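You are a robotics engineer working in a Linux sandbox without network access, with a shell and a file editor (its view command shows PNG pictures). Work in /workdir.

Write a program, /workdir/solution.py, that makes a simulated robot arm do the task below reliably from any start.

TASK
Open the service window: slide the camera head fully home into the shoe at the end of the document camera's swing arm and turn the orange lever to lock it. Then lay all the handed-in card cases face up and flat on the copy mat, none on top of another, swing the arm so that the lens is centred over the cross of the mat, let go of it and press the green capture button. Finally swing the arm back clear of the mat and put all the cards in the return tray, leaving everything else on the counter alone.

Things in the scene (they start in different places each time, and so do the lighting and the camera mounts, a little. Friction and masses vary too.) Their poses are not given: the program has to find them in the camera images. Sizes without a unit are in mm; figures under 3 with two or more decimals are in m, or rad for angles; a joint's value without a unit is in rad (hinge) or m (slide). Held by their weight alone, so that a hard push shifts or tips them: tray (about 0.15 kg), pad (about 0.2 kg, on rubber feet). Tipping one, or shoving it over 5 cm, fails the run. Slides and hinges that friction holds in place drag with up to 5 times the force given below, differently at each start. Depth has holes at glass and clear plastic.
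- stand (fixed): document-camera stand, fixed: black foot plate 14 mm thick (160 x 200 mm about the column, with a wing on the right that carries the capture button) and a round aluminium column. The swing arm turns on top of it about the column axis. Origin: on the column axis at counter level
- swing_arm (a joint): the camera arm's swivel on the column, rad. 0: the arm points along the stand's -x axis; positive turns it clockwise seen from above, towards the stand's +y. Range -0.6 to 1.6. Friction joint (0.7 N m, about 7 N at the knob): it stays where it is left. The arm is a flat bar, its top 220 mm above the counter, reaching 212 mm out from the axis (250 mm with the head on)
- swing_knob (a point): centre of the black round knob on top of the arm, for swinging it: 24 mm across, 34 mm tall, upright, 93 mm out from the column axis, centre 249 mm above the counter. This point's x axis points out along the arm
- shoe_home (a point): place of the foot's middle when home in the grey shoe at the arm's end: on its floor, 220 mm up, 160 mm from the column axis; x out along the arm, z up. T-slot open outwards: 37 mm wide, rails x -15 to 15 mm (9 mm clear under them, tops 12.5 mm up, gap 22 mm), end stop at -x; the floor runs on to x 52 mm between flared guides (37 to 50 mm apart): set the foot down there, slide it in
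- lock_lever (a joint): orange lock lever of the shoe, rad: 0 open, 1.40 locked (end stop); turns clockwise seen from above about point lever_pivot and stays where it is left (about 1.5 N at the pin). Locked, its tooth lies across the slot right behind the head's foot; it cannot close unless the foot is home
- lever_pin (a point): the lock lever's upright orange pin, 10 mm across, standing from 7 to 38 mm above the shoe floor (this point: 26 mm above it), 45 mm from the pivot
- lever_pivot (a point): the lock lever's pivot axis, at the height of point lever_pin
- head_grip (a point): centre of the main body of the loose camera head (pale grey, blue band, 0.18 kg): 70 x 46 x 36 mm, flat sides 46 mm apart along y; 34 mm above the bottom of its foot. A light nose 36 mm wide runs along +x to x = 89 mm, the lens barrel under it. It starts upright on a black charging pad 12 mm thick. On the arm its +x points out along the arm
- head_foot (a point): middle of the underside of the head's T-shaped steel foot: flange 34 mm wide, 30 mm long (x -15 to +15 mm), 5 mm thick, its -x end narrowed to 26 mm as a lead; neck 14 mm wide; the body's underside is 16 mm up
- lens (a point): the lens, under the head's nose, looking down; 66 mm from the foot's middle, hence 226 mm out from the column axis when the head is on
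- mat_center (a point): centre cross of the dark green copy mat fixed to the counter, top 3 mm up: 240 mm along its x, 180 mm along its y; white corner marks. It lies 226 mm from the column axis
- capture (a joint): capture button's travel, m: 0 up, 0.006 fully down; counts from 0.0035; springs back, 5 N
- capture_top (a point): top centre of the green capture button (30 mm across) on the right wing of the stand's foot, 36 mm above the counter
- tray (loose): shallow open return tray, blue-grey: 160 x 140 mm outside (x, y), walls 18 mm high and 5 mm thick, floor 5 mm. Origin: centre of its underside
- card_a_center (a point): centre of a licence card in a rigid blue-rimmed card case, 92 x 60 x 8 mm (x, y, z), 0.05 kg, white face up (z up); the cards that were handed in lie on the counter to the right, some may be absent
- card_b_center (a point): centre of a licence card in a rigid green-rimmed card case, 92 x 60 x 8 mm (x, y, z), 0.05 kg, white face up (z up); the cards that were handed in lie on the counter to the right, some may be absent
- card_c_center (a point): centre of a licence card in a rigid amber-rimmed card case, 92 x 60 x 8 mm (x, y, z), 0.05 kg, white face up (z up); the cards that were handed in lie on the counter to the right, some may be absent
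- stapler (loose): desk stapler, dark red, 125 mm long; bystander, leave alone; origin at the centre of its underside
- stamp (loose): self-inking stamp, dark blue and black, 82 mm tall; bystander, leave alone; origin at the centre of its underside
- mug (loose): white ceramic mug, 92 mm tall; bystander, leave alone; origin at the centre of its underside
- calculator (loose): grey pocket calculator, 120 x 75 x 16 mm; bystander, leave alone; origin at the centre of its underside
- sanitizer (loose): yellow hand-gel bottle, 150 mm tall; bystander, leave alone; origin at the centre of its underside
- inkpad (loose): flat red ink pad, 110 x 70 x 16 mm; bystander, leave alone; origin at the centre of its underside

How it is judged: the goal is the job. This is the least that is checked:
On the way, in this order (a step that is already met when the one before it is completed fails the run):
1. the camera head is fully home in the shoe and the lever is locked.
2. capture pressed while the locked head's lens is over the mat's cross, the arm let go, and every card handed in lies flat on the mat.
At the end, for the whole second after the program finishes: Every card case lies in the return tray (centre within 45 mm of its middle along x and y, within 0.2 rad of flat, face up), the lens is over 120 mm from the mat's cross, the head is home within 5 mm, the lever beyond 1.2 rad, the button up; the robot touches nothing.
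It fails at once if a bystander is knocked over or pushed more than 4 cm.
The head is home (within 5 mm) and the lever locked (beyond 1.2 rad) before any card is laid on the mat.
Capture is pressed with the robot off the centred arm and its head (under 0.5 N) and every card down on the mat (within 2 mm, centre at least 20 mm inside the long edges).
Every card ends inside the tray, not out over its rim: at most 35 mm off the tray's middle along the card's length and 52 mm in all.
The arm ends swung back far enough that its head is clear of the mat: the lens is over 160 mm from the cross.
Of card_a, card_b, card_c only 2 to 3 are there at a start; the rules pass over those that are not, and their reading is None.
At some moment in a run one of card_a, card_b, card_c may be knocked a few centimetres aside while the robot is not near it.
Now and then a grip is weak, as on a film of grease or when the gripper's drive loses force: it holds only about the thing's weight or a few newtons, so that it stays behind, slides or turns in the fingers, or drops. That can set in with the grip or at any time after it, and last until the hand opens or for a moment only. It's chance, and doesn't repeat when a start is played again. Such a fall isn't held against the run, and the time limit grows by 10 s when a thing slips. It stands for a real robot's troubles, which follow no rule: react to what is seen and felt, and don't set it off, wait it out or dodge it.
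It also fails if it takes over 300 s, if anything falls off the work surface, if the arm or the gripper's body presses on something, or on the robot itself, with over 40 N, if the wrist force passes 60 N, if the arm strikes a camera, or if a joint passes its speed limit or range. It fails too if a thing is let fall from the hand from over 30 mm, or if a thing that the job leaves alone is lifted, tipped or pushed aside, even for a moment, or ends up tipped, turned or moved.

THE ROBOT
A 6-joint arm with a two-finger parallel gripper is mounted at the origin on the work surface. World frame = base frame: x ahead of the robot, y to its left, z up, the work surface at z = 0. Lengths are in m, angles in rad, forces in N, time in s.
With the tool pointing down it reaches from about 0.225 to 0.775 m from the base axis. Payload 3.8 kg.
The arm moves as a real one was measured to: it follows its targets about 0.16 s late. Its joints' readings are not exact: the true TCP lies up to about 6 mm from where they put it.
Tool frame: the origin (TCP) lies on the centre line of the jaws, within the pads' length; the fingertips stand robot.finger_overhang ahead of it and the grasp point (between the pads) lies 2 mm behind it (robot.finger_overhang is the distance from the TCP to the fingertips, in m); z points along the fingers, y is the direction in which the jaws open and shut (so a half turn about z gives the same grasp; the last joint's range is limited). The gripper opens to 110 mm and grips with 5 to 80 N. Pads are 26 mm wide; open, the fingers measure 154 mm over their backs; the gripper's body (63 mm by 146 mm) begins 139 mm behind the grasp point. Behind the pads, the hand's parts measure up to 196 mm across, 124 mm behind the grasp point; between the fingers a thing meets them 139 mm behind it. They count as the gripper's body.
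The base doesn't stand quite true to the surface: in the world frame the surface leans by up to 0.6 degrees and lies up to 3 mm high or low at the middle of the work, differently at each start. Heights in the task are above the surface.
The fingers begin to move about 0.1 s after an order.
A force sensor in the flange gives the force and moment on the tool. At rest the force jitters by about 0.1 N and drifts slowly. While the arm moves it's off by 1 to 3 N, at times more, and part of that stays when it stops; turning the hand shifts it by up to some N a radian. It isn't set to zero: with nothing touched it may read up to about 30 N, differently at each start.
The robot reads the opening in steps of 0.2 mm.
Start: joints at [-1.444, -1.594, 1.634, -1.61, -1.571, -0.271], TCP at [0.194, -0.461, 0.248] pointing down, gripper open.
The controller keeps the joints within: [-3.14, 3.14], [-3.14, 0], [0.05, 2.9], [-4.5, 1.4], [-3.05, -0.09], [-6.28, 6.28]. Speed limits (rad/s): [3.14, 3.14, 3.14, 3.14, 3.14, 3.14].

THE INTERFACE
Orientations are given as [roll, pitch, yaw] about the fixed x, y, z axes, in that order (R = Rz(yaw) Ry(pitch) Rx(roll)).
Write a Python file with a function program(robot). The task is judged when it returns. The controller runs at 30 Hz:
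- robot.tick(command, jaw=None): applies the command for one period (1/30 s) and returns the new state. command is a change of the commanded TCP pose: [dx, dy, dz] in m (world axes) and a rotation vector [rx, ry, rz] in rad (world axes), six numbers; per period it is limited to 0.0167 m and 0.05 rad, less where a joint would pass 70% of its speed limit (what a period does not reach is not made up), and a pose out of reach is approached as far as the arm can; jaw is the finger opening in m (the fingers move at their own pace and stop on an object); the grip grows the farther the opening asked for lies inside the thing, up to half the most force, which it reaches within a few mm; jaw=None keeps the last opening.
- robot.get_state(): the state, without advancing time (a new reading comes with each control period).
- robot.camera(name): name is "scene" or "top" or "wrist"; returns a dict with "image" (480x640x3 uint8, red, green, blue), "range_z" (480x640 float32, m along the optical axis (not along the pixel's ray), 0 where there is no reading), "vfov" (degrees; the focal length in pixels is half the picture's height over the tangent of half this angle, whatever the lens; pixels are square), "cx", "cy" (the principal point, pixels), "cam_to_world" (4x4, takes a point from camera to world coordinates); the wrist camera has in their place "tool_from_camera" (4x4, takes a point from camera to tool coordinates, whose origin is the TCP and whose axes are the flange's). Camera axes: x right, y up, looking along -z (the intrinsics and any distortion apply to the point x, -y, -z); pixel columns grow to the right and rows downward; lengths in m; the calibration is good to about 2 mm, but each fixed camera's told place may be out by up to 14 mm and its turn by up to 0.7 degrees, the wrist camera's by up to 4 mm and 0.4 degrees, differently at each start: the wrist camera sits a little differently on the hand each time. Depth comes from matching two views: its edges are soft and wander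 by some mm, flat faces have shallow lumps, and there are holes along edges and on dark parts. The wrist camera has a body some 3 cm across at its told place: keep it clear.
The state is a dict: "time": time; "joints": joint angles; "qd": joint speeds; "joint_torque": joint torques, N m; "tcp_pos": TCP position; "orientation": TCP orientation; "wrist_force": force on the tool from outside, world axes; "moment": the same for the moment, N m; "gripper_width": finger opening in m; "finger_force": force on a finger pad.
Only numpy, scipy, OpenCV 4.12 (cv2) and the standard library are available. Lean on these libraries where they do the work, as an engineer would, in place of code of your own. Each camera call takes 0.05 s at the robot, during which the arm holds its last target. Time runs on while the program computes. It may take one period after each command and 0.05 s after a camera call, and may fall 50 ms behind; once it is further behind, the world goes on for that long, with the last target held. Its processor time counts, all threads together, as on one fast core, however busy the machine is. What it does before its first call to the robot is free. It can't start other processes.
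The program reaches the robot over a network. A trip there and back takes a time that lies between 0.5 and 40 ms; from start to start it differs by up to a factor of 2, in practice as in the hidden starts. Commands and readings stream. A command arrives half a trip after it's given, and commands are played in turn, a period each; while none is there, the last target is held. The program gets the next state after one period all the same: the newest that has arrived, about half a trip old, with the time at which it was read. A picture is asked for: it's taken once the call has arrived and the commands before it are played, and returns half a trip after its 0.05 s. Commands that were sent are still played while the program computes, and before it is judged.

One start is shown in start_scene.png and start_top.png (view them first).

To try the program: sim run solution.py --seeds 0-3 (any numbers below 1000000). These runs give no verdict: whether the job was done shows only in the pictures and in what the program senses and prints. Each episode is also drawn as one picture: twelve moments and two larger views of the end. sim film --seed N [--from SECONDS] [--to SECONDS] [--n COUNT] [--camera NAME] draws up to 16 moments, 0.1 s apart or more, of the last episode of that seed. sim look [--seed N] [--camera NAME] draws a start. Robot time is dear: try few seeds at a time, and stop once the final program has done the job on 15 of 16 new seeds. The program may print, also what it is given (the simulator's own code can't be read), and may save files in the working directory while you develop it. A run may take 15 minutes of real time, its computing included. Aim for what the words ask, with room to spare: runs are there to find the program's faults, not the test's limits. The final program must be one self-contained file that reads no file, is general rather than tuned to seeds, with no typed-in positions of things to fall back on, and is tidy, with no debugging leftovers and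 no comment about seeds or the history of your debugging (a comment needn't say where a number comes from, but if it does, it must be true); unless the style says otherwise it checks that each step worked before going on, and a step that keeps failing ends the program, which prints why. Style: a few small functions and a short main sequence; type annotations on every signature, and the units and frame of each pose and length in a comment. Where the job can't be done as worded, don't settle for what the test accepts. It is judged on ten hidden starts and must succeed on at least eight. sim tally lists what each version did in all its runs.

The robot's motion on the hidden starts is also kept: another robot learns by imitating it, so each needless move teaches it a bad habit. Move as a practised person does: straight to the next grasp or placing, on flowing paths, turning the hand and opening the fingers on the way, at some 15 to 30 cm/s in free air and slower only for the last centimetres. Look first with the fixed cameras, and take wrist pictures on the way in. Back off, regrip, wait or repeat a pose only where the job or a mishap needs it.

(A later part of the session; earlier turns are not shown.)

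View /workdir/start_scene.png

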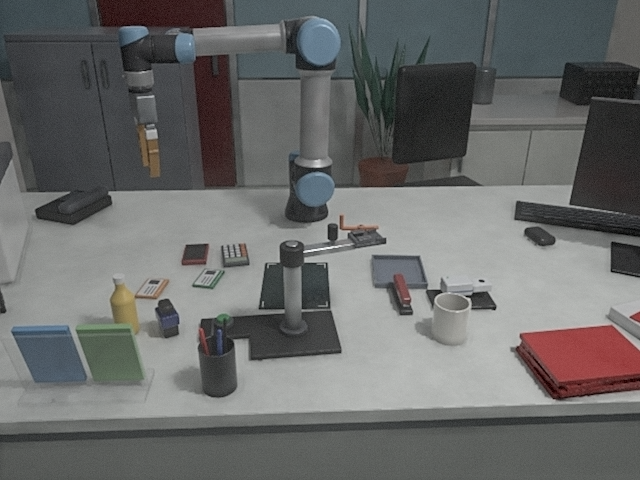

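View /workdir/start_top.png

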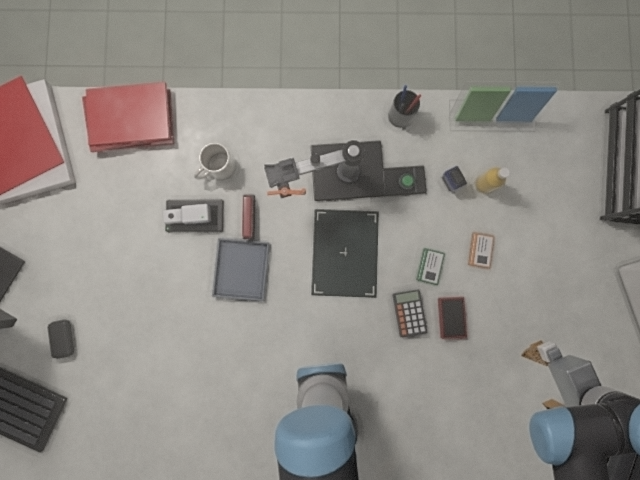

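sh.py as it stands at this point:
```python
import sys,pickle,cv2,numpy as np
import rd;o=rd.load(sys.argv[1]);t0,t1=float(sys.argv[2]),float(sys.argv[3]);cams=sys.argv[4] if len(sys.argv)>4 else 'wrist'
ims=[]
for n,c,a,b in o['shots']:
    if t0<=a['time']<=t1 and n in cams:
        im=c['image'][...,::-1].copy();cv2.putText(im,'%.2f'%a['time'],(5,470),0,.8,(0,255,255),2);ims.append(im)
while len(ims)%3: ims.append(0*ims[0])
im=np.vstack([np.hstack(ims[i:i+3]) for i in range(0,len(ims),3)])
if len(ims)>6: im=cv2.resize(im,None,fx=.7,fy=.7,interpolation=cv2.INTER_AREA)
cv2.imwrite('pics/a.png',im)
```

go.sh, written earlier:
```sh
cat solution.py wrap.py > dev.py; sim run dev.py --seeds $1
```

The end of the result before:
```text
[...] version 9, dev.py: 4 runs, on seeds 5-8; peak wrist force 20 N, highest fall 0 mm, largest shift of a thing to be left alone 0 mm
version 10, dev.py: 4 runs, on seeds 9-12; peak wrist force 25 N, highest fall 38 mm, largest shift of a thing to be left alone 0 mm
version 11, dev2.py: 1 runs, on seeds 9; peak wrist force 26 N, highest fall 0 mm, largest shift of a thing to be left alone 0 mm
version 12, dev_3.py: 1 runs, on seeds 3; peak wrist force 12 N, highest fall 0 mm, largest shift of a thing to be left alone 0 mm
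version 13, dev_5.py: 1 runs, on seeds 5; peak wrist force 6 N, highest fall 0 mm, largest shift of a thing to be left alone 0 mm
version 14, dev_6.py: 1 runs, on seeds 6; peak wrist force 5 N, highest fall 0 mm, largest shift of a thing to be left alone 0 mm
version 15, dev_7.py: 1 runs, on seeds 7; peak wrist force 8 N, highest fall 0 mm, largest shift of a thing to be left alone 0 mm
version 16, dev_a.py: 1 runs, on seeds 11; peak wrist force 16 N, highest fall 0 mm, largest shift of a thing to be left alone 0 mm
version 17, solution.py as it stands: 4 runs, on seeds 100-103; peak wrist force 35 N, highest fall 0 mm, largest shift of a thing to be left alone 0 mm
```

```bash
cd /workdir && sim film --seed 103 --from 17 --to 34 --n 16 --camera wrist; cp pics/$(ls -t pics | head -1) pics/b.png; sh go.sh 103
```

View /workdir/pics/b.png

```text
picture: /workdir/pics/part_1_103.png
seed 103: ran (100.31 s, 1.45 s of it while the program computed)
  peaks (forces smoothed over 0.04 s; joint_speed as a share of its limit): {'wrist_N': 35.63, 'joint_speed': 0.43}
  printed:
    Stopped: the cards do not stay on the mat
    KEY 0.4113 ['[-1.8, 1.3, 0.2, 0.014, 0.012]', '1.36', 'lens off 0.7 mm', 'lens off 1.4 mm', 'lens off 0.2 mm', 'lens off 0.9 mm', 'lens off 0.3 mm', 'lens off 1.7 mm', 'lens off 0.0 mm', 'lens off 1.5 mm'] [] ["21.77('amber',", "28.09('green',", "47.27('green',", "66.15('green',", "84.96('green',"]
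seed 103 drawn, picture: /workdir/pics/film_51_103.png
1 run
```

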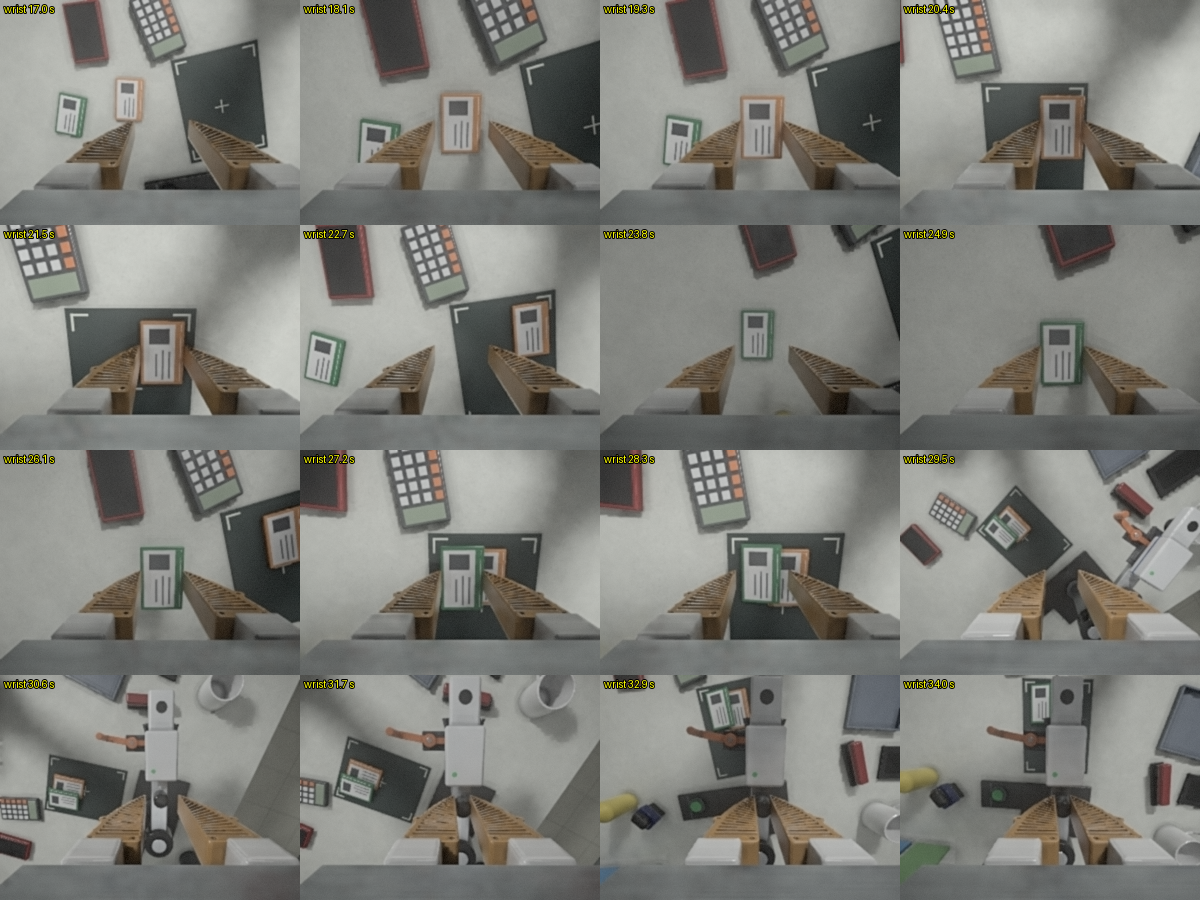

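```bash
cd /workdir && cat runs/0.4113.txt | cut -c1-220 | sed -n 8,110p; python3 sh.py 0.4113 26 47.5 wrist; cat rd.py
```

View /workdir/pics/a.png

```text
 10.81 slide_head (True, [-5.0, 0.0, 1.2, 0.0, 0.0])
 11.58 fit_arm [692.6, -46.7, 219.7, 1.902, 0.01]
 11.58 fit_head [639.9, 102.5, 220.1, 1.916, 0.003]
 11.58 fit_lever (-0.04, [692.6, -46.7, 219.7, 1.916, 0.01])
 11.63 mount_head [-1.8, 1.3, 0.2, 0.014, 0.012]
 15.34 fit_lever (1.36, [692.6, -46.7, 219.7, 1.897, 0.01])
 15.34 fit_mat [472.0, -74.5, -2.2, 0.118, 0.012]
 15.39 fit_tray ([414.0, 281.8, -1.7, -0.123, 0.012], [413.0, 280.9, 0.2, -0.109, 0.001])
 15.39 lock_lever 1.36
 17.57 find_cards ('wrist', {'amber': [436.5, -277.7, 7.0, -0.169, 0.011]})
 17.57 look_at_card amber
 17.57 choose_grasp ([0.0, 0.0, 10.4, -0.0, 0.0], (0.06, 0.076))
 18.69 find_cards ('top', {})
 20.50 track_cards {'green': [454.0, -408.1], 'amber': [436.5, -277.7]}
 21.77 find_cards ('top', {'green': [454.3, -407.8, 7.0, -0.275, 0.002]})
 21.77 move_card ('amber', [409.6, -40.6, 10.8, 0.118, 0.011])
 23.93 find_cards ('wrist', {'green': [455.5, -411.0, 6.6, -0.331, 0.011]})
 23.93 look_at_card green
 23.93 choose_grasp ([0.0, 0.0, 10.4, 0.0, 0.0], (0.06, 0.076))
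 24.98 find_cards ('top', {'amber': [408.7, -40.6, 7.7, 0.091, 0.002]})
 27.02 track_cards {'green': [455.5, -411.0], 'amber': [409.6, -40.6]}
 28.09 find_cards ('top', {})
 28.09 move_card ('green', [419.8, -122.4, 16.8, 0.118, 0.013])
 30.40 fit_arm [692.7, -47.6, 220.1, 1.9, 0.012]
 30.40 fit_head [639.9, 102.2, 219.8, 1.914, 0.016]
 30.48 find_cards ('wrist', {'green': [419.6, -121.6, 13.4, 0.143, 0.203]})
 33.38 fit_head [535.1, -38.5, 219.1, 3.069, 0.014]
 35.19 fit_arm [694.0, -49.5, 220.8, -3.043, 0.013]
 35.19 fit_head [535.8, -67.2, 218.9, -3.032, 0.012]
 35.24 find_cards ('wrist', {})
 35.24 swing lens off 0.7 mm
 36.82 find_button [668.5, -210.7, 36.3, 0.338, 0.012]
 36.89 find_cards ('top', {})
 36.89 press_capture False
 38.54 fit_arm [693.9, -48.4, 220.2, -3.029, 0.012]
 38.54 fit_head [536.1, -67.0, 218.4, -3.028, 0.014]
 38.60 find_cards ('wrist', {})
 42.12 fit_arm [693.5, -47.7, 221.1, 2.013, 0.012]
 42.12 fit_head [625.0, 96.4, 220.5, 2.014, 0.019]
 42.17 find_cards ('wrist', {'green': [420.1, -121.4, 14.6, 0.103, 0.19]})
 42.17 swing lens off 1.4 mm
 44.06 find_cards ('wrist', {'green': [420.4, -123.8, 14.9, 0.123, 0.195]})
 44.06 look_at_card green
 44.06 choose_grasp ([0.0, 0.0, 10.4, 0.0, 0.0], (0.06, 0.076))
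 45.11 find_cards ('top', {})
 46.26 track_cards {'green': [420.4, -123.8], 'amber': [409.6, -40.6]}
 47.27 find_cards ('top', {})
 47.27 move_card ('green', [419.9, -122.4, 16.9, 0.118, 0.013])
 49.58 fit_arm [693.0, -47.9, 220.3, 2.011, 0.011]
 49.58 fit_head [624.6, 95.4, 219.7, 2.016, 0.014]
 49.63 find_cards ('wrist', {'green': [419.3, -120.9, 13.7, 0.133, 0.189]})
 52.44 fit_head [534.9, -39.5, 219.0, 3.081, 0.016]
 54.15 fit_arm [693.9, -49.5, 220.7, -3.041, 0.012]
 54.15 fit_head [535.9, -67.3, 218.9, -3.026, 0.017]
 54.21 find_cards ('wrist', {})
 54.21 swing lens off 0.2 mm
 55.78 find_button [669.2, -210.3, 36.2, 0.121, 0.013]
 55.86 find_cards ('top', {})
 55.86 press_capture False
 57.51 fit_arm [693.8, -48.5, 220.1, -3.029, 0.011]
 57.51 fit_head [535.9, -67.0, 218.5, -3.025, 0.014]
 57.56 find_cards ('wrist', {})
 61.08 fit_arm [693.3, -48.0, 220.9, 2.009, 0.011]
 61.08 fit_head [624.9, 96.1, 220.5, 2.018, 0.014]
 61.08 find_cards ('wrist', {'green': [420.7, -120.1, 14.5, 0.143, 0.196]})
 61.08 swing lens off 0.9 mm
 62.96 find_cards ('wrist', {'green': [419.8, -123.1, 14.8, 0.116, 0.197]})
 62.96 look_at_card green
 62.96 choose_grasp ([0.0, 0.0, 10.4, 0.0, 0.0], (0.06, 0.06899999999999999))
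 64.07 find_cards ('top', {})
 65.14 track_cards {'green': [419.8, -123.1], 'amber': [409.6, -40.6]}
 66.15 find_cards ('top', {})
 66.15 move_card ('green', [419.7, -122.3, 17.1, 0.118, 0.011])
 68.42 fit_arm [693.1, -47.8, 220.1, 2.01, 0.011]
 68.42 fit_head [624.3, 95.1, 219.6, 2.009, 0.017]
 68.42 find_cards ('wrist', {'green': [419.9, -121.3, 13.5, 0.135, 0.189]})
 71.23 fit_head [534.8, -39.5, 219.1, 3.078, 0.012]
 72.94 fit_arm [693.9, -48.8, 220.8, -3.027, 0.012]
 72.94 fit_head [535.8, -67.3, 219.0, -3.027, 0.012]
 72.94 find_cards ('wrist', {})
 72.94 swing lens off 0.3 mm
 74.53 find_button [668.8, -210.7, 35.2, 0.122, 0.012]
 74.60 find_cards ('top', {})
 74.60 press_capture False
 76.25 fit_arm [694.1, -48.6, 220.2, -3.029, 0.012]
 76.25 fit_head [536.2, -67.1, 218.5, -3.021, 0.015]
 76.31 find_cards ('wrist', {})
 79.83 fit_arm [693.0, -47.9, 221.0, 2.004, 0.011]
 79.83 fit_head [625.3, 96.2, 220.5, 2.012, 0.021]
 79.88 find_cards ('wrist', {'green': [420.7, -120.7, 14.3, 0.124, 0.194]})
 79.88 swing lens off 1.7 mm
 81.75 find_cards ('wrist', {'green': [420.7, -123.5, 15.6, 0.114, 0.193]})
 81.75 look_at_card green
 81.75 choose_grasp ([-0.0, 0.0, 10.4, 0.0, 0.0], (0.06, 0.076))
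 82.84 find_cards ('top', {})
 83.95 track_cards {'green': [420.7, -123.5], 'amber': [409.6, -40.6]}
 84.96 find_cards ('top', {})
 84.96 move_card ('green', [419.7, -122.3, 17.0, 0.118, 0.012])
 87.28 fit_arm [693.9, -47.5, 220.1, 2.02, 0.011]
 87.28 fit_head [625.4, 95.6, 219.7, 2.007, 0.02]
 87.34 find_cards ('wrist', {'green': [420.0, -121.6, 13.7, 0.144, 0.195]})
 90.15 fit_head [535.0, -40.8, 219.1, 3.087, 0.014]
 91.87 fit_arm [694.2, -49.1, 221.5, -3.03, 0.012]
import pickle,glob
def load(k): return dict(log=pickle.load(open(f'runs/{k}.log','rb')),shots=[s for f in sorted(glob.glob(f'runs/{k}.*.shots')) for s in pickle.load(open(f,'rb'))])
```

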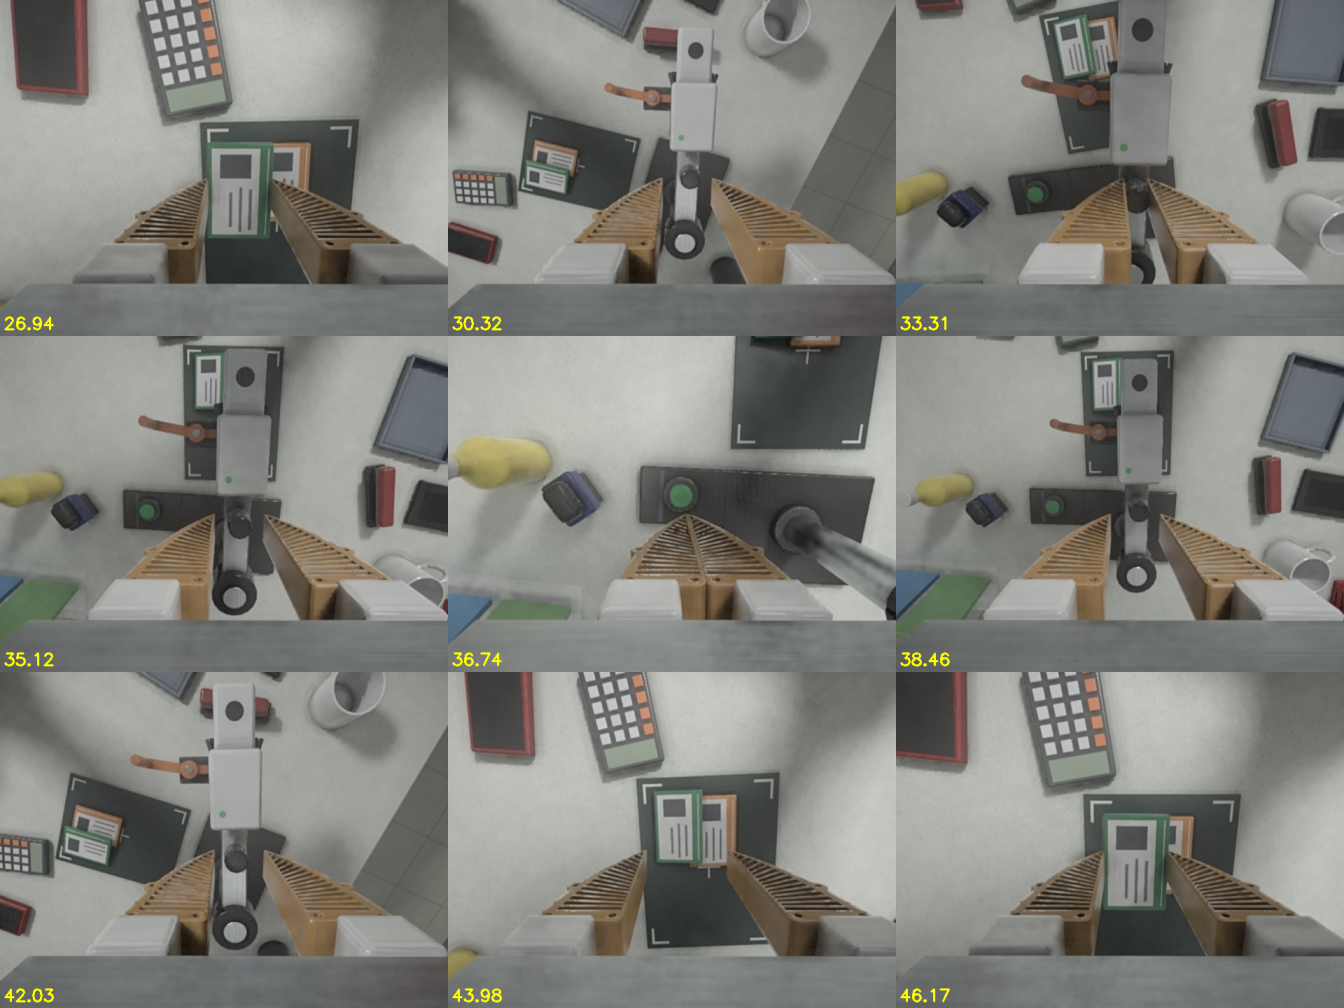

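View /workdir/pics/film_50_100.png

View /workdir/pics/film_50_101.png

```bash
cd /workdir && ls runs/*.txt; cat ed.py; cat t7.py | head -30; grep -c track_cards runs/*.txt
```

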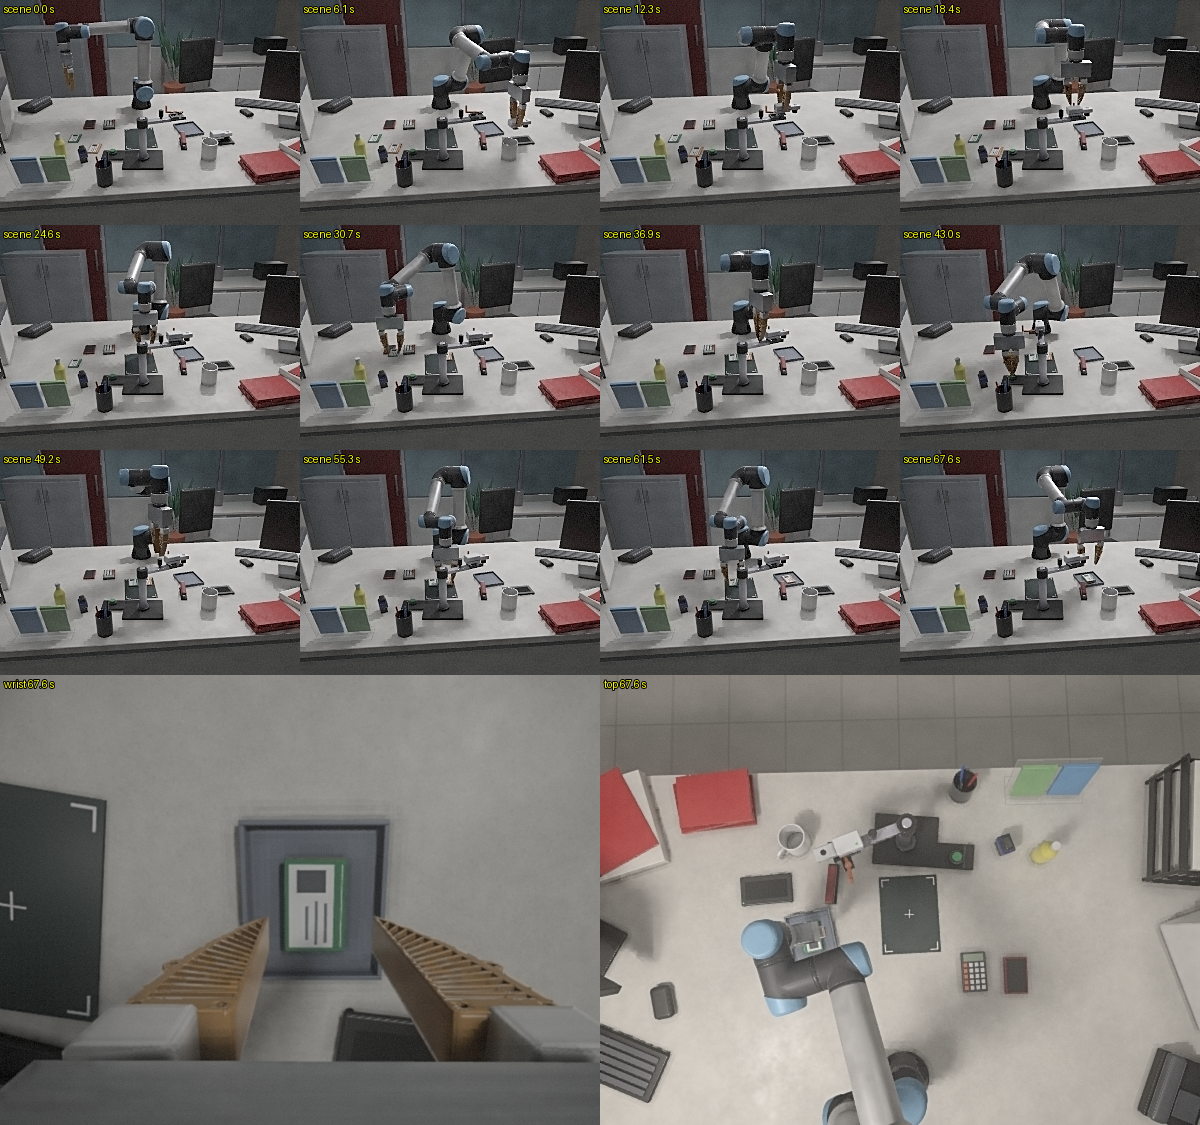

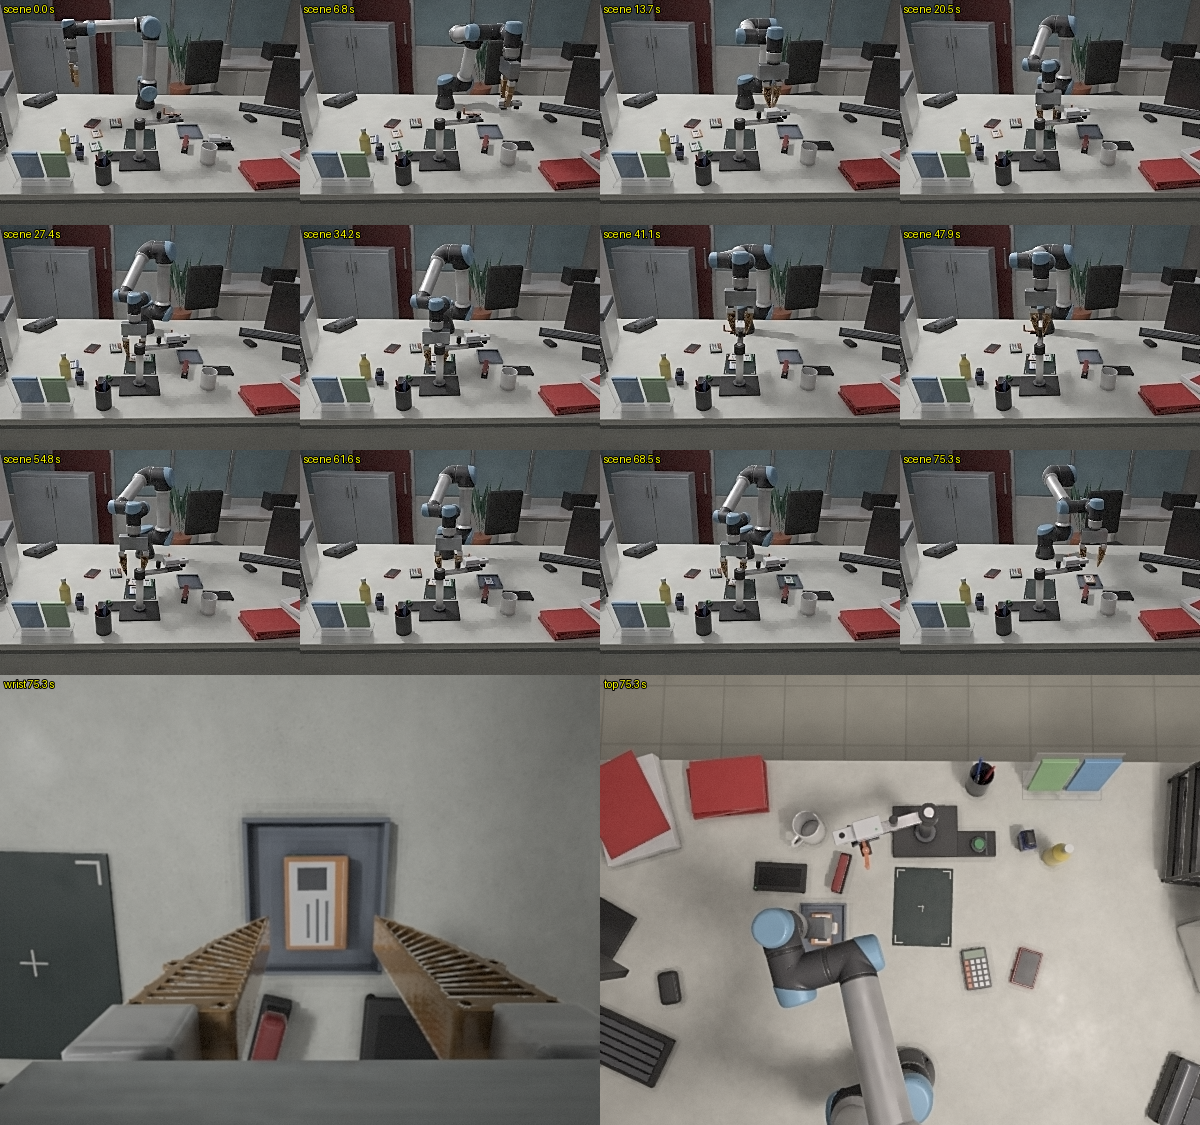

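```text
runs/0.3837.txt
runs/0.3966.txt
runs/0.4059.txt
runs/0.4094.txt
runs/0.4113.txt
runs/0.4124.txt
runs/0.4235.txt
runs/0.4421.txt
runs/0.4456.txt
class Ed:
    def __init__(s): s.s=open('solution.py').read()
    def rep(s,a,b):
        assert s.s.count(a)==1,(s.s.count(a),a)
        s.s=s.s.replace(a,b)
    def span(s,a,b,new):
        i=s.s.index(a);j=s.s.index(b,i);s.s=s.s[:i]+new+s.s[j:]
    def save(s): open('solution.py','w').write(s.s)
from t4 import *
import re,glob,os
for fn in sorted(glob.glob('runs/*.txt')):
    k=os.path.basename(fn)[:-4];txt=open(fn).read()
    m=re.findall(r'([\d.]+) press_capture True',txt)
    if not m: continue
    tp=float(m[0]);V=[(t,v) for t,v,c in views(k) if v.close]
    t,v=[x for x in V if x[0]>tp][0]
    def P(name):
        a=[eval(b) for a,b in re.findall(r'([\d.]+) %s (\[.*\])'%name,txt) if float(a)<t+.3][-1];return S.pose(*np.array(a[:3])/1e3,a[3])
    mat=S.onto(v.ground,P('fit_mat'),.003);head=S.fit_head(v,P('fit_head'))
    # orthophotos at 0.5 mm
    g=np.arange(-.13,.1301,.0005);im=v.value[v.pixels(mat,g,g)].reshape(len(g),-1);th=cv2.morphologyEx(im,cv2.MORPH_TOPHAT,np.ones((17,17)))
    ys=[]
    for sx in(-1,1):
        for sy in(-1,1):
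            rows=abs(g-sx*.098)<.006;cols=abs(g-sy*.081)<.007;p=th[rows][:,cols].mean(0)
            if p.max()>.2: w=np.clip(p-p.max()/2,0,9);ys.append((sx,sy,round(float((w*g[cols]).sum()/w.sum())*1e3,1)))
    g2=np.arange(-.012,.0121,.0005);F=head@S.pose(.067,0,.043);d=v.value[v.pixels(F,g2,g2)].reshape(len(g2),-1);w=d<(d.min()+np.percentile(d,85))/2
    dot=F@S.pose(g2[np.where(w)[0]].mean(),g2[np.where(w)[1]].mean());l=S.relative(mat,dot)[:2,3]*1e3
    mids=[np.mean([y for a,b,y in ys if a==sx]) for sx in(-1,1) if sum(a==sx for a,b,y in ys)==2]
    print(k,'lens - marks centre line: %.1f mm'%(l[1]-np.mean(mids)) if mids else ys,'along %.1f'%l[0])
runs/0.3837.txt:0
runs/0.3966.txt:4
runs/0.4059.txt:6
runs/0.4094.txt:0
runs/0.4113.txt:5
runs/0.4124.txt:0
runs/0.4235.txt:4
runs/0.4421.txt:0
runs/0.4456.txt:6
```

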